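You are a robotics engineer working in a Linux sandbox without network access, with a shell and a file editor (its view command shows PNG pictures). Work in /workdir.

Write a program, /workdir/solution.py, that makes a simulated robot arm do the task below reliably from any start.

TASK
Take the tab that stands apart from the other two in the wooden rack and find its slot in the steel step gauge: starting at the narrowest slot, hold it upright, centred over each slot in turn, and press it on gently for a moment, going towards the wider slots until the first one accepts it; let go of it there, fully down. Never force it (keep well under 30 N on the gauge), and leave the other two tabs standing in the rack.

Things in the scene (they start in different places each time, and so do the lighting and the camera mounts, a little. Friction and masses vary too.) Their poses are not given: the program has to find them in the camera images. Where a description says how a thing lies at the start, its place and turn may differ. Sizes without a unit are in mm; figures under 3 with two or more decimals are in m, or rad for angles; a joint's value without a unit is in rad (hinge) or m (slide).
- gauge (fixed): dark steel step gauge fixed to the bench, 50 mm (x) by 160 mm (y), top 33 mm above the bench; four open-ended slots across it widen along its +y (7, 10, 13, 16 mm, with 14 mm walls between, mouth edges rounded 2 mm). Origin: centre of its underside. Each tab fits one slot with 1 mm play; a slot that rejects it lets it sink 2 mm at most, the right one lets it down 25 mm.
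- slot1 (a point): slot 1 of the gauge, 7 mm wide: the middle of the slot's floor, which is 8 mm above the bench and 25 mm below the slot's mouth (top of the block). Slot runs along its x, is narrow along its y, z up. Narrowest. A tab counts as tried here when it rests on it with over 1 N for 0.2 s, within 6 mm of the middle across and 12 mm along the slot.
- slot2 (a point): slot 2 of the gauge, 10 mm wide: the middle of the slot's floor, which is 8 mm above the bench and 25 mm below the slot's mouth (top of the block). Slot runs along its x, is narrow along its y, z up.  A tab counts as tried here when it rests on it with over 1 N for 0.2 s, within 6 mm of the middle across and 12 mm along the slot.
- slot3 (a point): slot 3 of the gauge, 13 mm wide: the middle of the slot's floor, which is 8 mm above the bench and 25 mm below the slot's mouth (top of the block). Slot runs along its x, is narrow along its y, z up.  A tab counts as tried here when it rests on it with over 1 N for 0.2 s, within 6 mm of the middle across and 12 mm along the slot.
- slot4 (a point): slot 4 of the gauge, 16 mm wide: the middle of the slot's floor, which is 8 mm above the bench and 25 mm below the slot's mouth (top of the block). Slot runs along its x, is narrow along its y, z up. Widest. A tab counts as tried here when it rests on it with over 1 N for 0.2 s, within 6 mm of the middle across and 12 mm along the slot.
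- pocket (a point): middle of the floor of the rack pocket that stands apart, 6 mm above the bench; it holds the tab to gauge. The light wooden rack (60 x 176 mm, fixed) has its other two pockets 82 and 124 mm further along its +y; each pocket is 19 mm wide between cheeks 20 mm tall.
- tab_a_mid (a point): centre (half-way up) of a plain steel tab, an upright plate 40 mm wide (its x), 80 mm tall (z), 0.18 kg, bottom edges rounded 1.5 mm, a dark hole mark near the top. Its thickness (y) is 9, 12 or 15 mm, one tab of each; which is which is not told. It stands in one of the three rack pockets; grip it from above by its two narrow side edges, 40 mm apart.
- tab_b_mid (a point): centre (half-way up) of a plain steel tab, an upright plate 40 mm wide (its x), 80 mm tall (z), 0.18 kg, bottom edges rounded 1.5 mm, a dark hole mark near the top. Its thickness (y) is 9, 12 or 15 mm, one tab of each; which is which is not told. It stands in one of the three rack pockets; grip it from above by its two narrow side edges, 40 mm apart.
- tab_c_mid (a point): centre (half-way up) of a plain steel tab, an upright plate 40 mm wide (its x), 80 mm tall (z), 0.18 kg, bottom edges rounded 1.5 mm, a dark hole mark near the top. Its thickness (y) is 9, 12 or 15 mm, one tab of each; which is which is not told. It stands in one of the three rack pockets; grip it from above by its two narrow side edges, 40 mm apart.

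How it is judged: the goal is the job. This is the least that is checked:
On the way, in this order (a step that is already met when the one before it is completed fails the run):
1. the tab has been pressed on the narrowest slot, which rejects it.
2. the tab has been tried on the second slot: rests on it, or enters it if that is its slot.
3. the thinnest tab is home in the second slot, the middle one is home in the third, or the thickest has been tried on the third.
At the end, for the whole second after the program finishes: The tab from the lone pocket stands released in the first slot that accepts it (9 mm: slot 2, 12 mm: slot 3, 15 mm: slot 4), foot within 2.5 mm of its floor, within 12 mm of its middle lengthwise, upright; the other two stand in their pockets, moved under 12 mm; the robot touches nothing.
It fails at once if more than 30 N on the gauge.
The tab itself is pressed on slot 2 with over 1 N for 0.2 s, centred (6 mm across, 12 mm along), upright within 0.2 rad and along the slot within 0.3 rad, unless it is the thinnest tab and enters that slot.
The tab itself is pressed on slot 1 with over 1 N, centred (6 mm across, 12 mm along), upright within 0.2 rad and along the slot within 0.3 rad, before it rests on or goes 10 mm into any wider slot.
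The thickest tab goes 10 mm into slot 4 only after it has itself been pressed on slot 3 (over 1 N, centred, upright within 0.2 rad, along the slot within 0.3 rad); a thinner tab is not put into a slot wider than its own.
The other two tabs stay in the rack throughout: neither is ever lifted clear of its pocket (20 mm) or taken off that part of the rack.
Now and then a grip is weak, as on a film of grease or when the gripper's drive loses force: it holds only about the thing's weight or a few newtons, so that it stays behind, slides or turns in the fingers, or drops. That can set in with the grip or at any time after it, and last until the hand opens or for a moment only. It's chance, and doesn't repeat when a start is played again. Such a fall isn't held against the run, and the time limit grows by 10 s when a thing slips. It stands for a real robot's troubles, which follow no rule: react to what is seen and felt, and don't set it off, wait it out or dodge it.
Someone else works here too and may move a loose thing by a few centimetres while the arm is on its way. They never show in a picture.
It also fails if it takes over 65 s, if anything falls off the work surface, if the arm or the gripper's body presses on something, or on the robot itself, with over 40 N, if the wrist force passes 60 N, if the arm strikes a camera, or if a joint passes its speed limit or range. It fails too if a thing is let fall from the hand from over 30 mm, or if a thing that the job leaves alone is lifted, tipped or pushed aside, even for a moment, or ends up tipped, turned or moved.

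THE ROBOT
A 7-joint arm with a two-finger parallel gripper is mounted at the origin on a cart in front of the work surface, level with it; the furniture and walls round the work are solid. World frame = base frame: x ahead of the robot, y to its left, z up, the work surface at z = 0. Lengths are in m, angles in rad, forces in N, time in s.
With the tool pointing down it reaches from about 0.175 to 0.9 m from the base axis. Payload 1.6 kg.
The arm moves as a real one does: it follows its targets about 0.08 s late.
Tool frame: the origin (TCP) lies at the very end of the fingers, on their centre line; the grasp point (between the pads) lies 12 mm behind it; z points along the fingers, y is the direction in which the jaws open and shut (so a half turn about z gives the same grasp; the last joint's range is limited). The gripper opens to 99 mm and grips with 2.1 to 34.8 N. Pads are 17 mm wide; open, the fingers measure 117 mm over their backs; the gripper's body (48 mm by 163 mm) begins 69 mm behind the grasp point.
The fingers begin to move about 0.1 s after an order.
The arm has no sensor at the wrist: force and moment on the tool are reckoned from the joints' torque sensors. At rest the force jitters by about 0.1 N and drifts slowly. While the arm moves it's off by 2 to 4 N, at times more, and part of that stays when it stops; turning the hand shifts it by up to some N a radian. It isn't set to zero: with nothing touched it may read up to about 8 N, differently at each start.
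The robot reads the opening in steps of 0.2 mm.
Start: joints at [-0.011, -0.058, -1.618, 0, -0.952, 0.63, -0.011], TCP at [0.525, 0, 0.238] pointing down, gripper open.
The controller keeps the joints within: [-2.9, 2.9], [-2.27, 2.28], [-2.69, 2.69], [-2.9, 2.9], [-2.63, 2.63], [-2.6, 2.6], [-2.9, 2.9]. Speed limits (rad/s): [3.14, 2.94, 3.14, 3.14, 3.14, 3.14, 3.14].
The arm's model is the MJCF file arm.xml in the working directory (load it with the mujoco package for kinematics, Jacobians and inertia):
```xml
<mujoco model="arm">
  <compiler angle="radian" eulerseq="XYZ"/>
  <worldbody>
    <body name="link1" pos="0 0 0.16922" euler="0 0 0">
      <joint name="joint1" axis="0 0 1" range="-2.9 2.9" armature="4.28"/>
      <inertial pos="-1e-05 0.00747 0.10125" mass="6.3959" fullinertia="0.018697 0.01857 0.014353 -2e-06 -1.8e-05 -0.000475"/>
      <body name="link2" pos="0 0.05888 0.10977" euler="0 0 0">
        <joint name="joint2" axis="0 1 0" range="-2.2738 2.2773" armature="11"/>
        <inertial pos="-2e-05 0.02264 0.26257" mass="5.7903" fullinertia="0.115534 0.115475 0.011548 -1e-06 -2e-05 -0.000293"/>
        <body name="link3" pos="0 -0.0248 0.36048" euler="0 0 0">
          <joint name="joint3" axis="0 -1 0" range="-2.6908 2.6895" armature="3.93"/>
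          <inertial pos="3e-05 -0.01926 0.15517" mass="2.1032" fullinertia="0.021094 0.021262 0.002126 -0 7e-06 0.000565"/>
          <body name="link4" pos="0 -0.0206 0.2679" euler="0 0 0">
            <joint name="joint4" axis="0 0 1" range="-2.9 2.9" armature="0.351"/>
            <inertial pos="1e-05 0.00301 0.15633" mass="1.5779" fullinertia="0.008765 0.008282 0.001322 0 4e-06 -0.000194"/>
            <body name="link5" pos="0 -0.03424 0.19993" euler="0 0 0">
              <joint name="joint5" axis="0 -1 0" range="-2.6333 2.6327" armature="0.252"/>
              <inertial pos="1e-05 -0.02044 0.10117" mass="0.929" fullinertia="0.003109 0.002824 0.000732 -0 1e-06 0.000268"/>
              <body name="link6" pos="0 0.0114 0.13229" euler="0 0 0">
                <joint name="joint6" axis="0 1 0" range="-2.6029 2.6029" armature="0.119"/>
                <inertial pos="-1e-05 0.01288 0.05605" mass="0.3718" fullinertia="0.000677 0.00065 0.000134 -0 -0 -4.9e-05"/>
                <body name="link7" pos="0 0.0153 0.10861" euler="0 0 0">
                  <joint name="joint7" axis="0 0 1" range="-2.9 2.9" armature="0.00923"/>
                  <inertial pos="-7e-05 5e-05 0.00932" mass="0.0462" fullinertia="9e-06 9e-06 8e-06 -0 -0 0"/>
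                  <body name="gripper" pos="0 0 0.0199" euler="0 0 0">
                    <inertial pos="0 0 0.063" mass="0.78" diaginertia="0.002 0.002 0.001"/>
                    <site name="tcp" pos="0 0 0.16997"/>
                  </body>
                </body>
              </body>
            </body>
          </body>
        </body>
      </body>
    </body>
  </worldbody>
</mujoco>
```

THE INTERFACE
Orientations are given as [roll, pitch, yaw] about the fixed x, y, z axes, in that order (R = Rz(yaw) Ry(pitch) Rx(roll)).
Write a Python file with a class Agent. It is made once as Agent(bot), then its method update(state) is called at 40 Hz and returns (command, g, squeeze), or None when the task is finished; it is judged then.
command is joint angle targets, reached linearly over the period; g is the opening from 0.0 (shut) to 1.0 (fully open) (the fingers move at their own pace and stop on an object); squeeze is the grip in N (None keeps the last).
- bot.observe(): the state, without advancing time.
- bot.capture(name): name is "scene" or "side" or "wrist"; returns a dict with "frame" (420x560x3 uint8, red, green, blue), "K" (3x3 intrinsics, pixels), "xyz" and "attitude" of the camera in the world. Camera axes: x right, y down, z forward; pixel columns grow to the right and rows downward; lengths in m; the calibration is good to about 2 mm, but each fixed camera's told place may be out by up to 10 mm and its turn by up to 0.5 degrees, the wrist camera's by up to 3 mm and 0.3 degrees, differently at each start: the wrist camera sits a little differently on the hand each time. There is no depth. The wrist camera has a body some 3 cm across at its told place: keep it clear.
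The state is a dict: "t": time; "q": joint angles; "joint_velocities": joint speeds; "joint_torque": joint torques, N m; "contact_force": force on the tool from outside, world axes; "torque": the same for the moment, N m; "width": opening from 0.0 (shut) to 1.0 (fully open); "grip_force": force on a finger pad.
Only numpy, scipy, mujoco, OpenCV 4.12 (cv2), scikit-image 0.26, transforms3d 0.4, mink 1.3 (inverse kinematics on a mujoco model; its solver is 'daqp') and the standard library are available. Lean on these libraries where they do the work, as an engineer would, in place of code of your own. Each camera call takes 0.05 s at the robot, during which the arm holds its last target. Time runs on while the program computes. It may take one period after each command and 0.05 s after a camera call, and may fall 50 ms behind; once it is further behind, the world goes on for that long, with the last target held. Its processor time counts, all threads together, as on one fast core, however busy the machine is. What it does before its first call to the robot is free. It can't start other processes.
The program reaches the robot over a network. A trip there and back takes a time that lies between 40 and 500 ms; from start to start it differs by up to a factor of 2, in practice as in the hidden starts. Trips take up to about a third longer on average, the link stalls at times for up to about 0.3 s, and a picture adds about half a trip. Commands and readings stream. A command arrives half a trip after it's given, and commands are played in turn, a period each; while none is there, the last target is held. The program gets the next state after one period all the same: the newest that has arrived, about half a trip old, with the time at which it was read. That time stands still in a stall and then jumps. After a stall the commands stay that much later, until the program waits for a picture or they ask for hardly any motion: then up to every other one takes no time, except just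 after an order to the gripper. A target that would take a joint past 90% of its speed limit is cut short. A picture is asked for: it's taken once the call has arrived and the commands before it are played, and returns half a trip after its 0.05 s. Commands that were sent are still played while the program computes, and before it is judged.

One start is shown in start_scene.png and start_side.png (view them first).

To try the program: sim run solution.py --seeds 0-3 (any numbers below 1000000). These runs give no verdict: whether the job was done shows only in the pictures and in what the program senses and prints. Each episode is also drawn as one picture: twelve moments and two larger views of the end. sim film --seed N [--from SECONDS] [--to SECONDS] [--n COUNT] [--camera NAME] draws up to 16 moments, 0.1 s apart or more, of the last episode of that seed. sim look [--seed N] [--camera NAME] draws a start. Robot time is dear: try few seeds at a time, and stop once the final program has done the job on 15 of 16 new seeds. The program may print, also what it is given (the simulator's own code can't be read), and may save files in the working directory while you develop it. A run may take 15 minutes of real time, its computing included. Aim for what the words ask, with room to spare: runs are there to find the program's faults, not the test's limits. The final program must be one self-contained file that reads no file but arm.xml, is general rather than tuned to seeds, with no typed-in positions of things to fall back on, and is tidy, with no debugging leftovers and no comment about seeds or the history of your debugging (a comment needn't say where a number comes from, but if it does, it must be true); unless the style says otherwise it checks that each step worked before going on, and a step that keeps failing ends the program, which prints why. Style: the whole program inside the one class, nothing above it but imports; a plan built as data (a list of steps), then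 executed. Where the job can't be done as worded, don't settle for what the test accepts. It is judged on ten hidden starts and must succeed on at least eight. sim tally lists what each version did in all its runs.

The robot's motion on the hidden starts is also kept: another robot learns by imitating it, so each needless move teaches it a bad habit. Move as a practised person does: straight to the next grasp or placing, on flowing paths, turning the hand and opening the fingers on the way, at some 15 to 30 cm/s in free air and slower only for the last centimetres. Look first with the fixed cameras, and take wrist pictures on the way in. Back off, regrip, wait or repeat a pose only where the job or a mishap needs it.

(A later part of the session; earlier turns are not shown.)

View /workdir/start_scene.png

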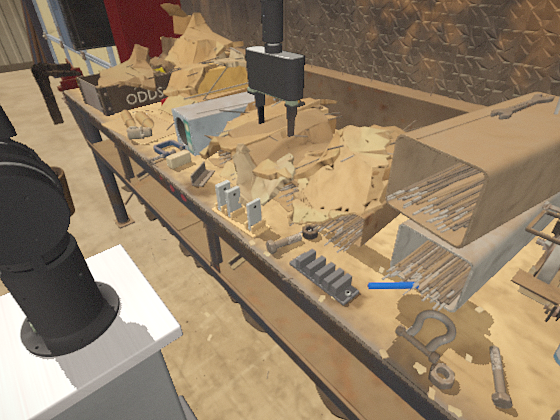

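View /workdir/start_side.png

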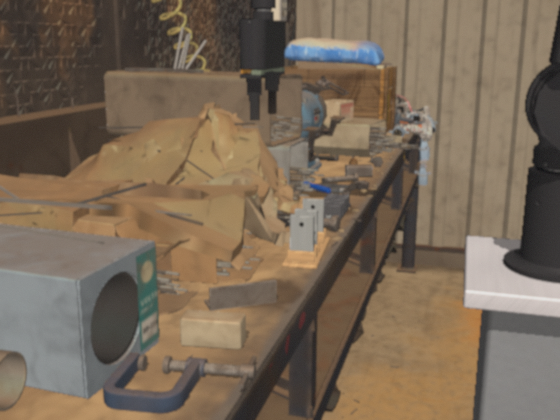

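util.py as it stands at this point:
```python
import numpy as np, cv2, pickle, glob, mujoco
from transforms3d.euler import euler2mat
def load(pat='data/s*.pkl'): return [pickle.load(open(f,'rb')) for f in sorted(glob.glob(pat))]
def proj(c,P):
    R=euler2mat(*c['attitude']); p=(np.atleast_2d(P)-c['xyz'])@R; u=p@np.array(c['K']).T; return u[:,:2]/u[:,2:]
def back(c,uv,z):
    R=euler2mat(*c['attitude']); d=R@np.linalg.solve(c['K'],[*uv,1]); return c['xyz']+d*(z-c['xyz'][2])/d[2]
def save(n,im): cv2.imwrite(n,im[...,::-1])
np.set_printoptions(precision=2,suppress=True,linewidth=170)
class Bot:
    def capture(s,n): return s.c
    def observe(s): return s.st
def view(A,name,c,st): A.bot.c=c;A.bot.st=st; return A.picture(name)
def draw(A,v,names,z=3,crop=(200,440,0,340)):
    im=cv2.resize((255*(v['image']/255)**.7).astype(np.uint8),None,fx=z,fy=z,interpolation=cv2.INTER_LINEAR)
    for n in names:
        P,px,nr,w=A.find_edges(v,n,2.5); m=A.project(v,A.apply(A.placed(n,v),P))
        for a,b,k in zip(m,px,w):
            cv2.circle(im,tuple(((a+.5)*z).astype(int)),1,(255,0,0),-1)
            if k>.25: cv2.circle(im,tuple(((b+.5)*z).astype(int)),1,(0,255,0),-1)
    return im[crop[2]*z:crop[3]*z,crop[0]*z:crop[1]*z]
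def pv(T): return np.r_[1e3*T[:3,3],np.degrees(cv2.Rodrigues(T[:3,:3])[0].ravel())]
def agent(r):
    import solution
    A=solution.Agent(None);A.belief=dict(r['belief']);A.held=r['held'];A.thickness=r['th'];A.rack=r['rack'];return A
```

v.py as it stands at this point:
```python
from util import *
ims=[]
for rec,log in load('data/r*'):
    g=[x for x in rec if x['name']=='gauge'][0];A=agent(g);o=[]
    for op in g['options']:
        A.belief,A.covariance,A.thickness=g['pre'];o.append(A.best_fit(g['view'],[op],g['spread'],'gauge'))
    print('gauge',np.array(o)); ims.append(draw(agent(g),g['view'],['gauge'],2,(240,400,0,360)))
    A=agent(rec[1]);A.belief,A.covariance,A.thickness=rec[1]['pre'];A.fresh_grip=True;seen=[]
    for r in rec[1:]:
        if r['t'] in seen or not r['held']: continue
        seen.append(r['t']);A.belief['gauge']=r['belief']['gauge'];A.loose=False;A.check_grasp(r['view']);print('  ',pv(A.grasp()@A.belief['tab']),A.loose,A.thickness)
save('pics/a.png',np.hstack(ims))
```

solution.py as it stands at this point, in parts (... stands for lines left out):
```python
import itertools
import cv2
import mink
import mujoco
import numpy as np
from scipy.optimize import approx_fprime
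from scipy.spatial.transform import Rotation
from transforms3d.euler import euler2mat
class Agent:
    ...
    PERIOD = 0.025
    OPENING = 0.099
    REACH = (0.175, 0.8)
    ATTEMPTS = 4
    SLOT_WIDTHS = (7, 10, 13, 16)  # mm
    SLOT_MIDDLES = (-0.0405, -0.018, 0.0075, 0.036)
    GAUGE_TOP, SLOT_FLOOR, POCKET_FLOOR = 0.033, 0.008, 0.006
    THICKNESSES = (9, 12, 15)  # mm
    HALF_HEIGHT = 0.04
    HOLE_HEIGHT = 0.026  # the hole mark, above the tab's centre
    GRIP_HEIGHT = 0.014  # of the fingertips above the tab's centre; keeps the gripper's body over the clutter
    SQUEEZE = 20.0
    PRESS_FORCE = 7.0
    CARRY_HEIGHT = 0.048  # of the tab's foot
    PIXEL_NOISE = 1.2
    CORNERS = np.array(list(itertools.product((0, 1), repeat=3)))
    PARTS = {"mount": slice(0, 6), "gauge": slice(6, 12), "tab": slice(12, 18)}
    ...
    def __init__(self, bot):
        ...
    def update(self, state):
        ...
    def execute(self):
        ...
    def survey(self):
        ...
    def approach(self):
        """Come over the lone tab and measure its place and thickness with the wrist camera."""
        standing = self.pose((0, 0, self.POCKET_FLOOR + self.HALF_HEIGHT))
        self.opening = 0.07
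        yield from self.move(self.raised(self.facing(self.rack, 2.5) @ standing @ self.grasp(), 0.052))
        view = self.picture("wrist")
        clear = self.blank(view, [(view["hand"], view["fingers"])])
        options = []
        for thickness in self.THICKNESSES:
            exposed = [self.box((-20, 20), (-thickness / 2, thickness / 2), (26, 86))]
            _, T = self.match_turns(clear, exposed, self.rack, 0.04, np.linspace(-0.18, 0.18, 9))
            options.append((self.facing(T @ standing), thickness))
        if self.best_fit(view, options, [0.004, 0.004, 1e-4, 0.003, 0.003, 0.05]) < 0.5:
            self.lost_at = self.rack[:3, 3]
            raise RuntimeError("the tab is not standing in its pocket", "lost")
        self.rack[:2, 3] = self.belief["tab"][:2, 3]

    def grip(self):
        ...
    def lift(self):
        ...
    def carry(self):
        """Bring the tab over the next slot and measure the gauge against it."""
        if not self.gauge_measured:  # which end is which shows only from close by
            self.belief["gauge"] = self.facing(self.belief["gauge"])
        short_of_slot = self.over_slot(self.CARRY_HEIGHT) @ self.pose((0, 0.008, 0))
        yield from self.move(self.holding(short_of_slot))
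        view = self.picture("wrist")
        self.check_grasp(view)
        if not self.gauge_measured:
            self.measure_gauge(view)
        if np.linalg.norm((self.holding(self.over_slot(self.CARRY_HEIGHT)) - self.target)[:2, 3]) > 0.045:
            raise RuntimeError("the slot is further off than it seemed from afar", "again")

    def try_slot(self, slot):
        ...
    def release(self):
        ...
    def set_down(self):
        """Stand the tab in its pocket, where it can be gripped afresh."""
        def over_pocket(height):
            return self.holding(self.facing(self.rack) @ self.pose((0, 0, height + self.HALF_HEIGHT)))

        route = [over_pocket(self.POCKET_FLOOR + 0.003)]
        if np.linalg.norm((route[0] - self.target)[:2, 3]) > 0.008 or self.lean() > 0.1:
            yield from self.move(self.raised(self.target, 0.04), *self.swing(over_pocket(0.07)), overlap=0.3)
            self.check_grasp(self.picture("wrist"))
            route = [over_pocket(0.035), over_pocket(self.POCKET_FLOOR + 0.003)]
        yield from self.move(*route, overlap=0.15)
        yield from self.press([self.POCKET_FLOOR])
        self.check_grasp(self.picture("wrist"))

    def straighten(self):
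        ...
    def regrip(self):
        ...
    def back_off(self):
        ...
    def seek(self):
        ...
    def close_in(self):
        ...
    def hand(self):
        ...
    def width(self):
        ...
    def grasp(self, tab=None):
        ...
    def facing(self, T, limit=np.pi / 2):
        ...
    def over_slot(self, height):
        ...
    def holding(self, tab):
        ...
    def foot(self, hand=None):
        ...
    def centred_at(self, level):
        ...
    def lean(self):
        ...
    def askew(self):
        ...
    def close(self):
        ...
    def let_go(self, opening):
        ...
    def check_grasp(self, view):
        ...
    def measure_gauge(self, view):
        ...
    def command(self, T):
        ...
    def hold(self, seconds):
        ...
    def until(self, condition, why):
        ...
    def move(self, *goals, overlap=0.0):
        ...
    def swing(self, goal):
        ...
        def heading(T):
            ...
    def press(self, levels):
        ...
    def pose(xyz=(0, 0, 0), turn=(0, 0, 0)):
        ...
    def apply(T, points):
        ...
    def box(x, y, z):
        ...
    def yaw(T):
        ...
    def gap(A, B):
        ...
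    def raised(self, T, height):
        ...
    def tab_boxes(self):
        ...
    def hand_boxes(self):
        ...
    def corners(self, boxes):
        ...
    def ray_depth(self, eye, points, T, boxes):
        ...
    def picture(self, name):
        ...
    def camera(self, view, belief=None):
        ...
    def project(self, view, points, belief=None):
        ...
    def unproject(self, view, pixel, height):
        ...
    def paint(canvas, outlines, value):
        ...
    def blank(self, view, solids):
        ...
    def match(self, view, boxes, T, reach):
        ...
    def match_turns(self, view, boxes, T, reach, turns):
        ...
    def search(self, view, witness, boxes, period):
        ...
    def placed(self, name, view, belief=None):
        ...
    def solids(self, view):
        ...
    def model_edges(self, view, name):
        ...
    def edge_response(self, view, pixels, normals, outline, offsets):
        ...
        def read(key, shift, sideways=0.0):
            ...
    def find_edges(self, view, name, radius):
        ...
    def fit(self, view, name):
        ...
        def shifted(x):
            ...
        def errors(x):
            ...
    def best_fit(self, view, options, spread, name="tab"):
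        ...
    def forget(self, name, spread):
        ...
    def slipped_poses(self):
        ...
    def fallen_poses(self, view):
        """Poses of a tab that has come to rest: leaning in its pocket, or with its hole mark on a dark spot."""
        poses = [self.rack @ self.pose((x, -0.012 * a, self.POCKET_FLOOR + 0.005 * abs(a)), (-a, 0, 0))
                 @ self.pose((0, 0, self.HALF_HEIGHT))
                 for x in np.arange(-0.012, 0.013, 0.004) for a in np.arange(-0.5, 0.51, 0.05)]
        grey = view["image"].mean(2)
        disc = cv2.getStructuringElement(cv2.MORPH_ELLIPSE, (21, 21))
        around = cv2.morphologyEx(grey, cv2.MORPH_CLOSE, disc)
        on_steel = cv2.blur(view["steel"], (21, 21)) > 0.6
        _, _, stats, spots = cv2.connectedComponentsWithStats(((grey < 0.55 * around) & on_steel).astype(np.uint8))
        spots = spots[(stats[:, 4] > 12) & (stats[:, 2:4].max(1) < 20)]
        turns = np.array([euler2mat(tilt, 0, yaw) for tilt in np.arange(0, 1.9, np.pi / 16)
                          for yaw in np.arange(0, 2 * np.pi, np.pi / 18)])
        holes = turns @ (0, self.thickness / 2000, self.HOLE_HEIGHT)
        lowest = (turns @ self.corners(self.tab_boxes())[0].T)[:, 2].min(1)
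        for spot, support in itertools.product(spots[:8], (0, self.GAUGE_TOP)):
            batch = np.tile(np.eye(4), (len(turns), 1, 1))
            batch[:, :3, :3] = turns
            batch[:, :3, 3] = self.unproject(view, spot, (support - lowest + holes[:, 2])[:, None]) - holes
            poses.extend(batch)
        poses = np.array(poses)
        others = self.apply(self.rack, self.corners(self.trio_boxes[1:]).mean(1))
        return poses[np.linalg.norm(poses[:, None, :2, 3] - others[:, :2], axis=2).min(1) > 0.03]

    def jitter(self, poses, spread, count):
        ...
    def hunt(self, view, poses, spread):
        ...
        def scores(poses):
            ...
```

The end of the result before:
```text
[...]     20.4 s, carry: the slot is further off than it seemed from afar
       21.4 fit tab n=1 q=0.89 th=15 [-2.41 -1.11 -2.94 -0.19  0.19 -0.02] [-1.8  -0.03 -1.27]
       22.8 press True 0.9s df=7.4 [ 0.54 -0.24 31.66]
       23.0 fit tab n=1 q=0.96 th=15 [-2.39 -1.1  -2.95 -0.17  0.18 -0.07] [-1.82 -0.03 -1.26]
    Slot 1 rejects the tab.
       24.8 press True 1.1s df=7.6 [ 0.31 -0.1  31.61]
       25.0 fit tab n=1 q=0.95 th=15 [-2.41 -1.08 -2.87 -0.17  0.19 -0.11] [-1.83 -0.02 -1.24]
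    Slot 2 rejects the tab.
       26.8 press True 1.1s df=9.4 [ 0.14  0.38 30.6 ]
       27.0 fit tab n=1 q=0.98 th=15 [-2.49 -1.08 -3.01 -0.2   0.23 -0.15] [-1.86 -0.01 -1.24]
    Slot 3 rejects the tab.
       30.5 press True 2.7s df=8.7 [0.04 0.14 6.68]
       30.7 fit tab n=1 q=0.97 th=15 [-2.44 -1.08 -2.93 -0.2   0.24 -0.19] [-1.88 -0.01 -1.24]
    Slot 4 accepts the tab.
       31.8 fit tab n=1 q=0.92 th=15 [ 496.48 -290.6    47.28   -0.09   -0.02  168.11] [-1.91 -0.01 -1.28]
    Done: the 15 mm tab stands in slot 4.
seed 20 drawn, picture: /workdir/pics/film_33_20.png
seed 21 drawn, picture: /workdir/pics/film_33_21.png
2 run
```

```bash
cd /workdir; cat > v.py <<'E'
from util import *
rec,log=load('data/r*drop*')[0]
ims=[draw(agent(x),x['view'],['tab'],1,(0,560,0,380)) for x in rec[3:]]
ims+=[ims[0]*0]*(-len(ims)%3)
save('pics/a.png',np.vstack([np.hstack(ims[i:i+3]) for i in range(0,len(ims),3)]))
print(len(load('data/r*drop*')))
E
python v.py; sim film --seed 20 --from 4.8 --to 19.4 --n 12 --camera wrist
```

View /workdir/pics/film_33_20.png

View /workdir/pics/film_33_21.png

```text
1
picture: /workdir/pics/part_2_20.png
```

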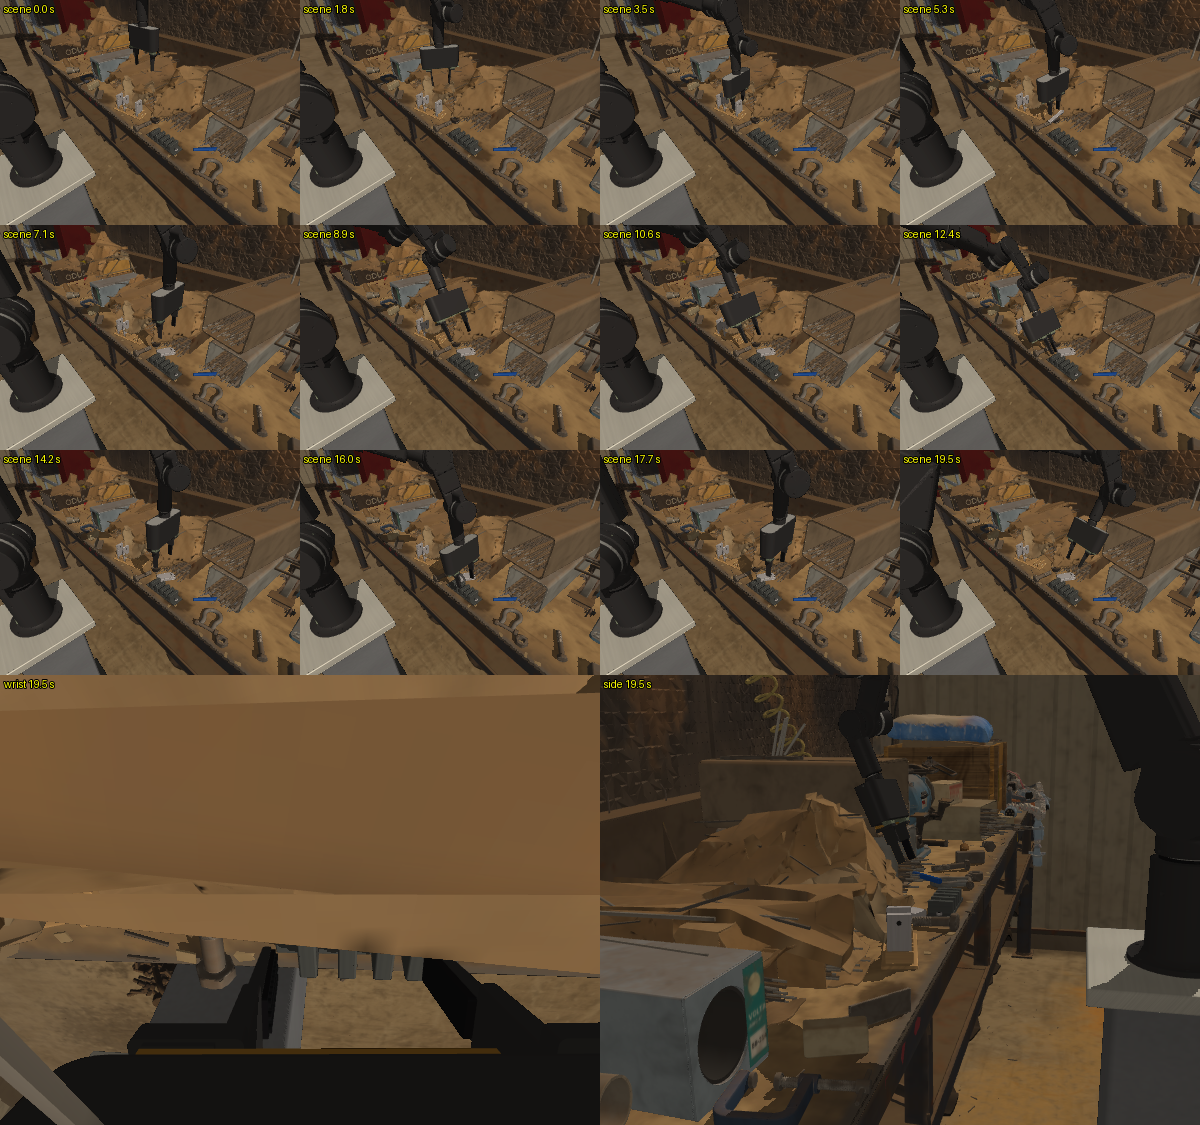

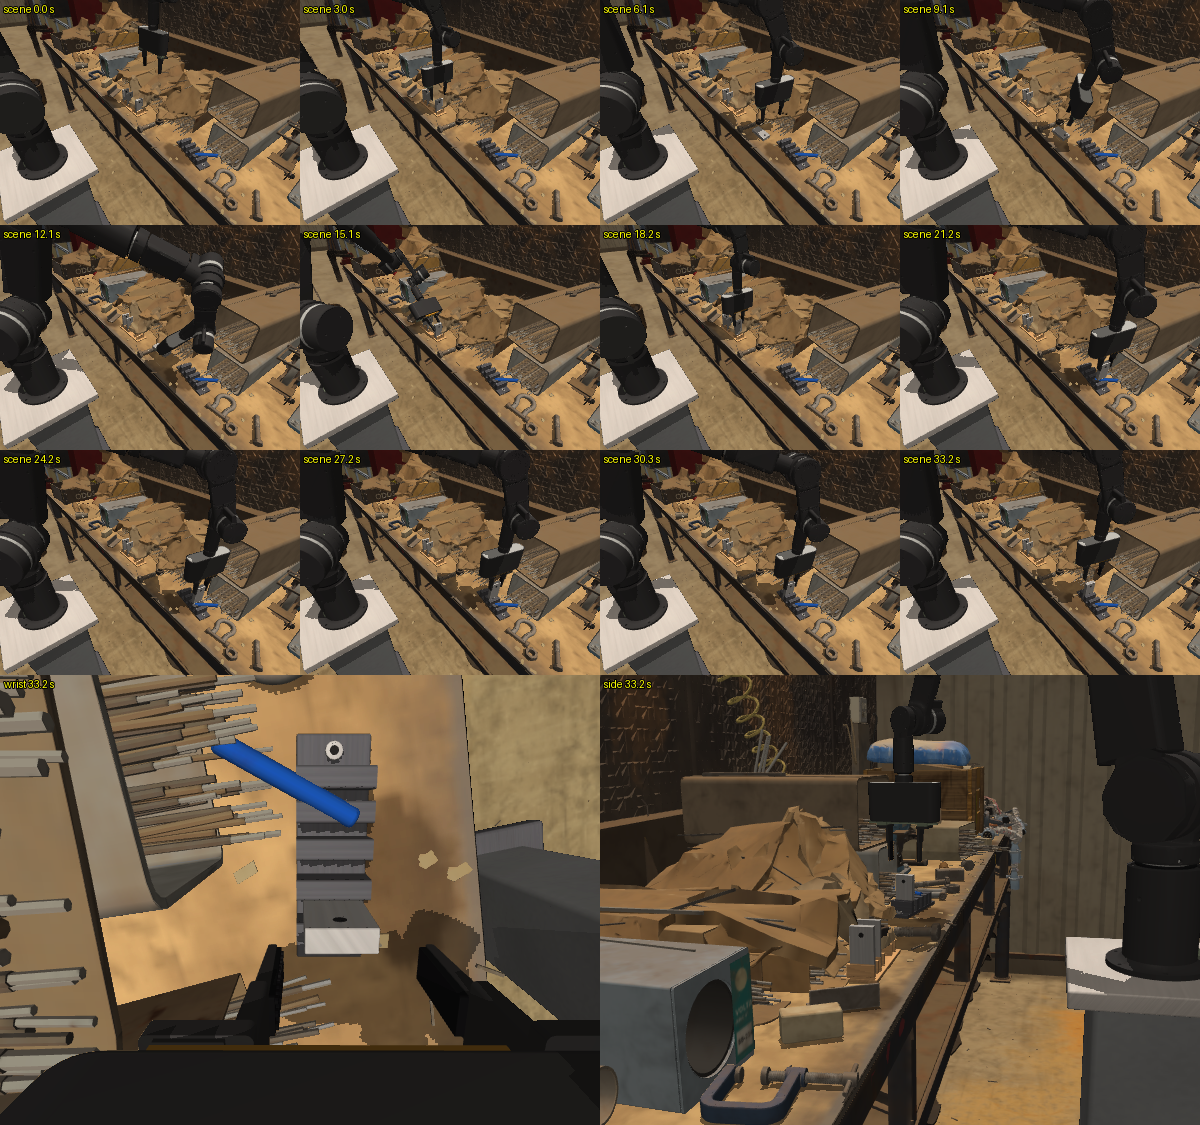

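```bash
cd /workdir; python - <<'E'
s=open('solution.py').read()
def rep(a,b):
    global s
    assert s.count(a)==1,a
    s=s.replace(a,b)
rep('''        if not self.gauge_measured:  # which end is which shows only from close by
            self.belief["gauge"] = self.facing(self.belief["gauge"])
''','')
rep('''        self.rack[:2, 3] = self.belief["tab"][:2, 3]
''','''        self.rack[:2, 3] = self.belief["tab"][:2, 3]
''')
rep('''        view = self.picture("wrist")
        clear = self.blank(view, [(view["hand"], view["fingers"])])
''','''        self.belief["gauge"] = self.facing(self.belief["gauge"])  # which end is which shows only from close by
        view = self.picture("wrist")
        clear = self.blank(view, [(view["hand"], view["fingers"])])
''')
rep('''            return self.holding(self.facing(self.rack) @ self.pose((0, 0, height + self.HALF_HEIGHT)))
''','''            return self.holding(pocket @ self.pose((0, 0, height + self.HALF_HEIGHT)))
''')
rep('''        """Stand the tab in its pocket, where it can be gripped afresh."""
''','''        """Stand the tab in its pocket, where it can be gripped afresh."""
        pocket = self.rack if self.askew() else self.facing(self.rack)  # a tilted hand leans away from the other tabs

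''')
rep('''        _, _, stats, spots = cv2.connectedComponentsWithStats(((grey < 0.55 * around) & on_steel).astype(np.uint8))
        spots = spots[(stats[:, 4] > 12) & (stats[:, 2:4].max(1) < 20)]
''','''        _, _, stats, spots = cv2.connectedComponentsWithStats(((grey < 0.55 * around) & on_steel).astype(np.uint8))
        columns, rows = np.round(spots).astype(int).T
        ringed = around > 1.25 * cv2.medianBlur(grey.astype(np.uint8), 31)  # like the gauge's screws
        spots = spots[(stats[:, 4] > 12) & (stats[:, 2:4].max(1) < 20) & ~ringed[rows, columns]]
''')
open('solution.py','w').write(s)
E
cat > v.py <<'E'
from util import *
import time
for rec,log in load('data/r*drop*')+load('data/r*stay*'):
  for r in rec:
    if len(r['options'])==5:
        A=agent(r);v=r['view'];t=time.time();P=A.fallen_poses(v);o=A.hunt(v,P,[0.002, 0.002, 0.002, 0.08, 0.04, 0.06]);q=A.best_fit(v,o,[.003]*3+[.08]*3);print(len(P),q,pv(A.belief['tab']),time.time()-t)
for rec,log in load('data/r*_n*')+load('old/r*_n*'):
    r=rec[-1];A=agent(r);A.held=False;print(len(A.fallen_poses(r['view']))//720,end=' ')
E
python v.py; . t.sh;  mv data/r* old; t slack 0 19,17; t hop 1 16;  t blip 0.1 15
```

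```text
3747 1.0 [ 454.44 -159.21    5.29   86.71   -1.86    4.56] 0.20267605781555176
2307 1.0 [ 459.5  -160.81    7.48   91.21    1.42    1.28] 0.21849799156188965
3027 0.96 [472.21 -43.88  42.32   0.36   0.51   1.6 ] 0.1988692283630371
2685 0.9924456781572356 [472.07 -43.43  47.63  -0.35  -0.1    1.52] 0.20516133308410645
7 7 7 0 4 1 6 3 2 3 7 7 3 2 5 7 seed 19: ran (33.42 s, 1.18 s of it while the program computed)
  peaks (forces smoothed over 0.04 s; joint_speed as a share of its limit): {'wrist_N': 6.66, 'joint_speed': 0.85}
  printed:
       2.3 fit tab n=3 q=0.91 th=9 [424.16 109.24  46.    -0.01   0.   -14.2 ] [-0.2  -0.02 -1.95]
       4.2 fit tab n=3 q=0.99 th=9 [-2.49 -0.25 -0.57  0.12 -0.03 -0.02] [-0.39 -0.47 -2.31]
       4.2 fit tab n=3 q=0.99 th=9 [-2.49 -0.24 -0.56  0.1  -0.02 -0.02] [-0.4  -0.57 -2.38]
       6.7 fit tab n=3 q=0.99 th=9 [-2.45 -0.24 -0.67  0.13 -0.04 -0.04] [-0.43 -0.62 -2.43]
       6.7 fit gauge n=2 q=0.99 th=9 [ 460.79 -292.34    0.02    0.      0.    -13.13] [-0.35 -0.64 -2.  ]
       INJECT slack at 7.28
       8.5 press False 1.2s df=2.2 [ 0.02 -0.11 28.92]
       8.7 fit tab n=1 q=0.90 th=9 [-2.61 -0.21 -0.13  0.05  0.03 -0.  ] [-0.27 -0.48 -1.82]
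    8.7 s, try_slot: the tab did not bear squarely on slot 1
       10.5 press False 1.2s df=0.4 [ 0.02  0.03 28.89]
       10.7 fit tab n=1 q=0.16 th=9 [-2.61 -0.21 -0.13  0.05  0.03 -0.  ] [-0.27 -0.48 -1.82]
       10.7 fit tab n=6 q=0.45 th=9 [-2.61 -0.21 -0.13  0.05  0.03 -0.  ] [-0.27 -0.48 -1.82]
    10.7 s, try_slot: the tab is not to be seen in the fingers
       12.4 fit tab n=5 q=0.99 th=9 [ 460.43 -293.07   39.34   18.05  128.37  114.8 ] [-0.3  -0.49 -1.88]
       13.7 fit tab n=5 q=1.00 th=9 [ 458.75 -295.73   35.43  -89.96   11.11   -9.63] [-0.28 -0.48 -1.88]
       15.6 fit tab n=3 q=0.59 th=9 [ -2.42  -5.92   8.04 -55.85  -0.06   0.01] [-0.27 -0.76 -1.7 ]
       15.6 fit tab n=1 q=0.60 th=9 [ -2.4   -5.79   8.02 -55.87  -0.07   0.01] [-0.2  -0.96 -1.62]
       15.6 fit tab n=6 q=0.78 th=9 [ -2.29  -6.7    8.58 -56.99  -0.27   0.59] [-0.18 -0.96 -1.61]
    15.6 s, lift: the tab has slipped or sits askew in the fingers
       18.3 fit tab n=1 q=0.78 th=9 [ -2.24  -6.6    8.64 -56.87  -0.31   0.55] [-0.15 -1.03 -1.62]
       18.3 fit tab n=6 q=0.89 th=9 [ -2.26  -6.25   8.54 -56.16  -0.32   0.55] [-0.09 -1.01 -1.61]
       20.6 press True 1.3s df=5.0 [-126.75  424.11    5.94]
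       20.8 fit tab n=1 q=0.94 th=9 [ -2.24  -5.91   8.75 -56.27  -0.37   0.52] [-0.04 -0.93 -1.62]
       22.5 fit tab n=3 q=0.95 th=9 [-2.7  -0.15  0.12  0.37 -0.08 -0.08] [-0.02 -1.15 -1.63]
       22.5 fit tab n=1 q=0.97 th=9 [-2.8  -0.09  0.08  0.31 -0.07 -0.09] [-0.02 -1.32 -1.65]
       23.2 fit tab n=1 q=0.90 th=9 [-2.82 -0.17 -0.28  0.31 -0.08 -0.14] [-0.06 -1.35 -1.72]
       25.7 fit tab n=1 q=0.98 th=9 [-2.77 -0.24 -0.46  0.28 -0.09 -0.19] [-0.1  -1.37 -1.77]
       27.1 press True 0.8s df=7.2 [ 0.36 -0.39 31.41]
       27.3 fit tab n=1 q=0.96 th=9 [-2.78 -0.27  0.19  0.32 -0.05 -0.16] [-0.13 -1.41 -1.78]
    Slot 1 rejects the tab.
       30.7 press True 2.6s df=7.7 [ 0.09 -0.19  7.58]
       30.9 fit tab n=1 q=0.93 th=9 [-2.79 -0.32  0.6   0.35 -0.02 -0.18] [-0.16 -1.44 -1.79]
    Slot 2 accepts the tab.
       32.0 fit tab n=1 q=0.96 th=9 [ 456.57 -309.62   47.71    0.1     0.04  -13.15] [-0.19 -1.45 -1.82]
    Done: the 9 mm tab stands in slot 2.
seed 17: ran (16.47 s, 0.83 s of it while the program computed)
  peaks (forces smoothed over 0.04 s; joint_speed as a share of its limit): {'wrist_N': 8.33, 'joint_speed': 0.68}
  printed:
       2.8 fit tab n=3 q=0.99 th=9 [472.37 -43.91  46.     0.06   0.01   1.47] [ 0.2  -0.45  0.09]
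       4.8 fit tab n=3 q=0.98 th=9 [-2.46  0.28 -0.6   0.03  0.   -0.02] [-1.06 -0.3  -0.86]
       4.8 fit tab n=3 q=0.98 th=9 [-2.46  0.27 -0.55  0.05  0.01 -0.01] [-1.19 -0.4  -1.26]
       6.7 fit tab n=3 q=0.98 th=9 [-2.49  0.33 -4.03 -0.07  0.02 -0.03] [-1.29 -0.29 -1.64]
       6.7 fit gauge n=2 q=0.72 th=9 [ 502.8  -322.48    0.02    0.      0.     -4.38] [-1.16 -0.29 -0.99]
       INJECT slack at 7.26
       8.8 press False 1.5s df=4.8 [ 0.03  0.02 28.97]
       9.1 fit tab n=1 q=0.42 th=9 [-2.48  0.31 -4.31 -0.1   0.01 -0.03] [-1.16 -0.29 -0.99]
       9.1 fit tab n=6 q=0.98 th=9 [-2.34 -0.69 -0.34 -0.99  0.12  0.13] [-1.14 -0.29 -1.04]
    The tab has slipped in the fingers: gripping it afresh.
       10.2 fit tab n=3 q=0.91 th=9 [-2.1  -0.39  0.04  0.24 -0.08 -0.04] [-1.23 -0.42 -1.02]
       10.2 fit tab n=1 q=0.93 th=9 [-1.95 -0.43 -0.1   0.23 -0.11 -0.05] [-1.21 -0.53 -1.07]
    Slot 1 rejects the tab.
       13.7 press True 2.7s df=9.4 [ 0.12 -0.35  8.25]
       13.9 fit tab n=1 q=0.94 th=9 [-2.02 -0.43 -0.31  0.22 -0.12 -0.07] [-1.2  -0.5  -1.06]
    Slot 2 accepts the tab.
       15.1 fit tab n=1 q=0.99 th=9 [ 501.48 -340.53   47.99    0.29    0.02   -4.22] [-1.22 -0.52 -1.08]
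    Done: the 9 mm tab stands in slot 2.
seed 17 drawn, picture: /workdir/pics/film_35_17.png
seed 19 drawn, picture: /workdir/pics/film_35_19.png
2 run
seed 16: stopped at 36.33 s: the program stopped with an error, or used up its computing time (36.33 s, 1.68 s of it while the program computed)
  peaks (forces smoothed over 0.04 s; joint_speed as a share of its limit): {'wrist_N': 9.1, 'joint_speed': 0.83}
  printed:
    Traceback (most recent call last):
      File "/workdir/dev.py", line 820, in update
        pickle.dump((s.rec,s.log),open(f'data/r{time.time():.3f}_{TAG}.pkl','wb'));return None
        ~~~~~~~~~~~^^^^^^^^^^^^^^^^^^^^^^^^^^^^^^^^^^^^^^^^^^^^^^^^^^^^^^^^^^^^^^^
    OSError: [Errno 27] File too large
       2.7 fit tab n=3 q=0.79 th=12 [484.25  65.06  46.    -0.     0.02  12.37] [ 0.15  0.61 -1.08]
       4.6 fit tab n=3 q=0.99 th=12 [-2.45 -0.03 -0.35  0.07  0.02  0.04] [-1.42  0.27 -0.89]
       4.6 fit tab n=3 q=0.99 th=12 [-2.45 -0.03 -0.38  0.06  0.02  0.04] [-1.42  0.21 -0.88]
       6.3 fit tab n=3 q=0.98 th=12 [-2.45  0.01 -0.49  0.16  0.03  0.05] [-1.4   0.15 -0.8 ]
       6.3 fit gauge n=2 q=0.72 th=12 [ 470.11 -188.13    0.01    0.      0.     -4.83] [-1.38  0.11 -0.41]
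       7.8 press True 0.8s df=9.0 [ 0.61 -0.63 32.24]
       8.0 fit tab n=1 q=0.99 th=12 [-2.45 -0.02 -0.67  0.12  0.04  0.07] [-1.4   0.1  -0.44]
    Slot 1 rejects the tab.
       INJECT hop at 7.78
       9.8 press False 1.1s df=1.2 [ 0.01  0.03 28.97]
       10.0 fit tab n=1 q=0.35 th=12 [-2.45 -0.02 -0.67  0.12  0.04  0.07] [-1.4   0.1  -0.44]
       10.0 fit tab n=6 q=0.70 th=12 [ -2.52  19.75 -11.82  62.49  -0.04   0.15] [-1.35  0.14 -0.3 ]
    The tab has slipped in the fingers: gripping it afresh.
       11.4 fit tab n=1 q=0.32 th=12 [ -2.52  19.75 -11.82  62.49  -0.04   0.15] [-1.35  0.14 -0.3 ]
       11.4 fit tab n=6 q=0.50 th=12 [ -2.52  19.75 -11.82  62.49  -0.04   0.15] [-1.35  0.14 -0.3 ]
    11.4 s, try_slot: the tab is not to be seen in the fingers
       13.3 fit tab n=5 q=0.94 th=12 [ 470.99 -189.86   37.06    1.87  128.29  118.18] [-1.37  0.12 -0.36]
       14.5 fit tab n=5 q=0.96 th=12 [ 469.36 -191.99   37.37  -91.12    2.98   -4.36] [-1.38  0.12 -0.37]
       16.3 fit tab n=3 q=0.81 th=12 [ -0.78  -6.83   8.73 -56.93  -0.02   0.08] [-1.26  0.03 -0.58]
       16.3 fit tab n=1 q=0.80 th=12 [ -1.15  -6.6    9.   -56.87   0.03   0.05] [-1.25 -0.06 -0.57]
       16.3 fit tab n=6 q=0.83 th=12 [ -1.68  -5.91  10.66 -56.58  -0.26   0.26] [-1.17 -0.03 -0.52]
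    16.3 s, lift: the tab has slipped or sits askew in the fingers
       18.4 fit tab n=1 q=0.89 th=12 [ -1.75  -6.07  10.62 -56.48  -0.27   0.37] [-1.13 -0.13 -0.42]
       21.2 press True 2.0s df=10.2 [ -7.92 271.85   3.11]
       21.4 fit tab n=1 q=0.88 th=12 [ -1.74  -5.71  10.88 -56.46  -0.29   0.48] [-1.11 -0.16 -0.4 ]
       23.0 fit tab n=3 q=0.13 th=12 [-0.    0.35  0.1  -0.03 -0.    0.  ] [-1.11 -0.16 -0.4 ]
       23.0 fit tab n=1 q=0.12 th=12 [-0.    0.35  0.1  -0.03 -0.    0.  ] [-1.11 -0.16 -0.4 ]
       23.0 fit tab n=6 q=0.70 th=12 [ -0.36 -10.69  -5.7   -6.97   0.02  -0.3 ] [-1.14 -0.17 -0.42]
       23.9 fit tab n=1 q=0.53 th=12 [ -0.18 -10.66  -5.65  -6.97   0.04  -0.33] [-1.16 -0.17 -0.42]
       23.9 fit tab n=6 q=0.83 th=12 [-1.04 -2.85 -1.12  0.2   0.1  -0.35] [-1.16 -0.16 -0.4 ]
    23.9 s, lift: the tab has slipped or sits askew in the fingers
       26.0 press False 1.4s df=-0.6 [ -7.69 271.42   2.92]
       26.2 fit tab n=1 q=0.82 th=12 [-1.13 -2.86 -1.06  0.14  0.1  -0.36] [-1.16 -0.13 -0.39]
       26.2 fit tab n=6 q=0.83 th=12 [-1.08 -3.37 -1.04 -0.64  0.1  -0.36] [-1.16 -0.12 -0.39]
       27.2 fit tab n=3 q=0.67 th=12 [-2.23 -0.08  0.82  0.33  0.01 -0.02] [-1.18 -0.24 -0.3 ]
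       27.2 fit tab n=1 q=0.77 th=12 [-1.91 -0.02  0.84  0.29  0.04 -0.02] [-1.23 -0.33 -0.19]
       27.2 fit tab n=6 q=0.80 th=12 [-2.06  0.68  1.52  0.73  0.04 -0.02] [-1.28 -0.33 -0.13]
       28.1 fit tab n=1 q=0.86 th=12 [-1.92  0.8   1.63  0.86  0.06 -0.04] [-1.27 -0.36 -0.03]
       29.6 fit tab n=1 q=0.93 th=12 [-1.92  0.92  1.74  1.    0.06 -0.09] [-1.27 -0.38  0.06]
       31.2 press True 1.1s df=7.9 [ 0.68 -0.99 29.88]
       31.4 fit tab n=1 q=0.94 th=12 [-1.99  0.96  1.8   0.94  0.08 -0.13] [-1.28 -0.33  0.09]
    Slot 2 rejects the tab.
       35.1 press True 2.9s df=10.0 [ 0.14 -0.49  6.14]
       35.3 fit tab n=1 q=0.95 th=12 [-2.01  0.97  1.68  0.92  0.1  -0.17] [-1.3  -0.32  0.1 ]
    Slot 3 accepts the tab.
       36.3 fit tab n=1 q=0.96 th=12 [ 471.01 -180.9    47.58    0.06    0.03   -4.85] [-1.32 -0.33  0.07]
    Done: the 12 mm tab stands in slot 3.
seed 16 drawn, picture: /workdir/pics/film_36_16.png
1 run
seed 15: stopped at 42.55 s: the program stopped with an error, or used up its computing time (42.55 s, 1.6 s of it while the program computed)
  peaks (forces smoothed over 0.04 s; joint_speed as a share of its limit): {'wrist_N': 7.62, 'joint_speed': 0.71}
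  printed:
    Traceback (most recent call last):
      File "/workdir/dev.py", line 820, in update
        pickle.dump((s.rec,s.log),open(f'data/r{time.time():.3f}_{TAG}.pkl','wb'));return None
        ~~~~~~~~~~~^^^^^^^^^^^^^^^^^^^^^^^^^^^^^^^^^^^^^^^^^^^^^^^^^^^^^^^^^^^^^^^
    OSError: [Errno 27] File too large
       2.7 fit tab n=3 q=0.95 th=12 [464.92 -25.67  46.     0.     0.01  11.35] [-0.02 -0.31 -0.48]
       4.6 fit tab n=3 q=0.99 th=12 [-0.08  0.02 -0.47  0.26  0.02 -0.  ] [ 2.72 -0.82 -1.1 ]
       4.6 fit tab n=3 q=0.98 th=12 [-0.08  0.03 -0.43  0.24  0.02 -0.  ] [ 2.67 -0.95 -1.19]
       INJECT blip at 5.28
       6.4 fit tab n=3 q=0.41 th=12 [-0.08  0.03 -0.43  0.24  0.02 -0.  ] [ 2.67 -0.95 -1.19]
       6.4 fit tab n=8 q=0.92 th=12 [ -0.12  -0.18 -13.74   0.6    0.2    0.18] [ 2.64 -0.9  -0.95]
       6.4 fit gauge n=2 q=0.91 th=12 [ 483.32 -278.77    0.02    0.      0.    -13.32] [ 2.57 -0.98 -0.56]
       8.6 press True 1.3s df=9.6 [ 0.16 -0.15 30.57]
       8.8 fit tab n=1 q=0.99 th=12 [ -0.15  -0.17 -13.64   0.52   0.23   0.17] [ 2.53 -0.88 -0.48]
    The tab has slipped in the fingers: gripping it afresh.
    9.6 s, try_slot: the fingers closed on nothing
       11.2 fit tab n=5 q=0.93 th=12 [ 459.13 -377.64   12.07   99.49  -12.23   -7.72] [ 2.54 -0.88 -0.54]
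       14.5 fit tab n=5 q=0.84 th=12 [ 461.16 -375.4    15.05  -17.69 -141.67   97.33] [ 2.53 -0.86 -0.52]
       16.6 fit tab n=3 q=0.47 th=12 [  0.    -2.92  12.97 -76.75   0.    -0.  ] [ 2.53 -0.86 -0.52]
       16.6 fit tab n=1 q=0.47 th=12 [  0.    -2.92  12.97 -76.75   0.    -0.  ] [ 2.53 -0.86 -0.52]
       16.6 fit tab n=6 q=0.73 th=12 [ -0.25  -4.93  10.06 -62.73  -0.12   0.08] [ 2.61 -0.85 -0.48]
    16.6 s, lift: the tab has slipped or sits askew in the fingers
       20.4 fit tab n=1 q=0.60 th=12 [ -0.1   -5.51   9.72 -62.64  -0.2    0.12] [ 2.66 -0.96 -0.63]
       20.4 fit tab n=6 q=0.64 th=12 [ -0.16  -5.41   9.91 -62.41  -0.19   0.11] [ 2.7  -1.   -0.68]
       23.0 press False 1.6s df=1.8 [-76.65 282.4    2.9 ]
       23.1 fit tab n=1 q=0.56 th=12 [ -0.12  -5.44   9.89 -62.44  -0.26   0.16] [ 2.76 -0.99 -0.7 ]
       23.1 fit tab n=6 q=0.62 th=12 [ -0.46  -2.4   -6.87 -64.12   0.15   0.17] [ 2.83 -0.99 -0.64]
    24.8 s, regrip: the fingers closed on nothing
       26.4 fit tab n=5 q=0.95 th=12 [464.74 -28.31  45.44  -0.47   0.54  10.94] [ 2.84 -0.99 -0.64]
       27.3 fit tab n=5 q=1.00 th=12 [464.92 -28.52  45.51  -0.1    0.27  11.  ] [ 2.84 -1.   -0.63]
       29.2 fit tab n=3 q=0.75 th=12 [-0.24  0.57 -1.51 -0.36  0.07 -0.01] [ 2.77 -0.74 -0.84]
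       29.2 fit tab n=1 q=0.84 th=12 [-0.33  0.42 -1.41 -0.4   0.07 -0.01] [ 2.71 -0.56 -1.06]
       29.2 fit tab n=6 q=0.97 th=12 [-0.12 -0.39 -3.72  0.19  0.19 -0.3 ] [ 2.71 -0.57 -1.05]
    29.2 s, lift: the tab has slipped or sits askew in the fingers
       31.1 press True 1.1s df=8.3 [-77.05 282.5    5.41]
       31.3 fit tab n=1 q=0.98 th=12 [-0.22 -0.39 -3.62  0.15  0.26 -0.29] [ 2.68 -0.54 -1.04]
       32.1 fit tab n=3 q=1.00 th=12 [-0.1  -0.28  0.93  0.02  0.04 -0.03] [ 2.64 -0.56 -1.01]
       32.1 fit tab n=1 q=1.00 th=12 [-0.12 -0.26  0.93  0.02  0.05 -0.03] [ 2.6  -0.57 -0.98]
       32.9 fit tab n=1 q=0.99 th=12 [-0.12 -0.23  1.01  0.05  0.08 -0.06] [ 2.58 -0.57 -0.96]
       34.5 fit tab n=1 q=0.98 th=12 [-0.11 -0.18  0.91  0.17  0.06 -0.08] [ 2.57 -0.62 -0.94]
       35.9 press True 0.9s df=9.4 [ 0.43 -0.57 32.22]
       36.1 fit tab n=1 q=0.97 th=12 [-0.12 -0.2   0.98  0.11  0.07 -0.1 ] [ 2.56 -0.6  -0.94]
    Slot 1 rejects the tab.
       37.7 press True 0.9s df=9.1 [ 0.58 -0.58 31.31]
       37.9 fit tab n=1 q=0.97 th=12 [-0.12 -0.22  1.05  0.03  0.07 -0.12] [ 2.56 -0.56 -0.95]
    Slot 2 rejects the tab.
       41.3 press True 2.6s df=8.9 [ 0.15 -0.28  7.61]
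       41.5 fit tab n=1 q=0.99 th=12 [-0.12 -0.25  0.72  0.05  0.08 -0.15] [ 2.55 -0.57 -0.96]
    Slot 3 accepts the tab.
       42.5 fit tab n=1 q=0.91 th=12 [ 485.31 -271.81   47.64    0.18    0.02  -13.47] [ 2.54 -0.58 -0.98]
    Done: the 12 mm tab stands in slot 3.
seed 15 drawn, picture: /workdir/pics/film_37_15.png
1 run
```

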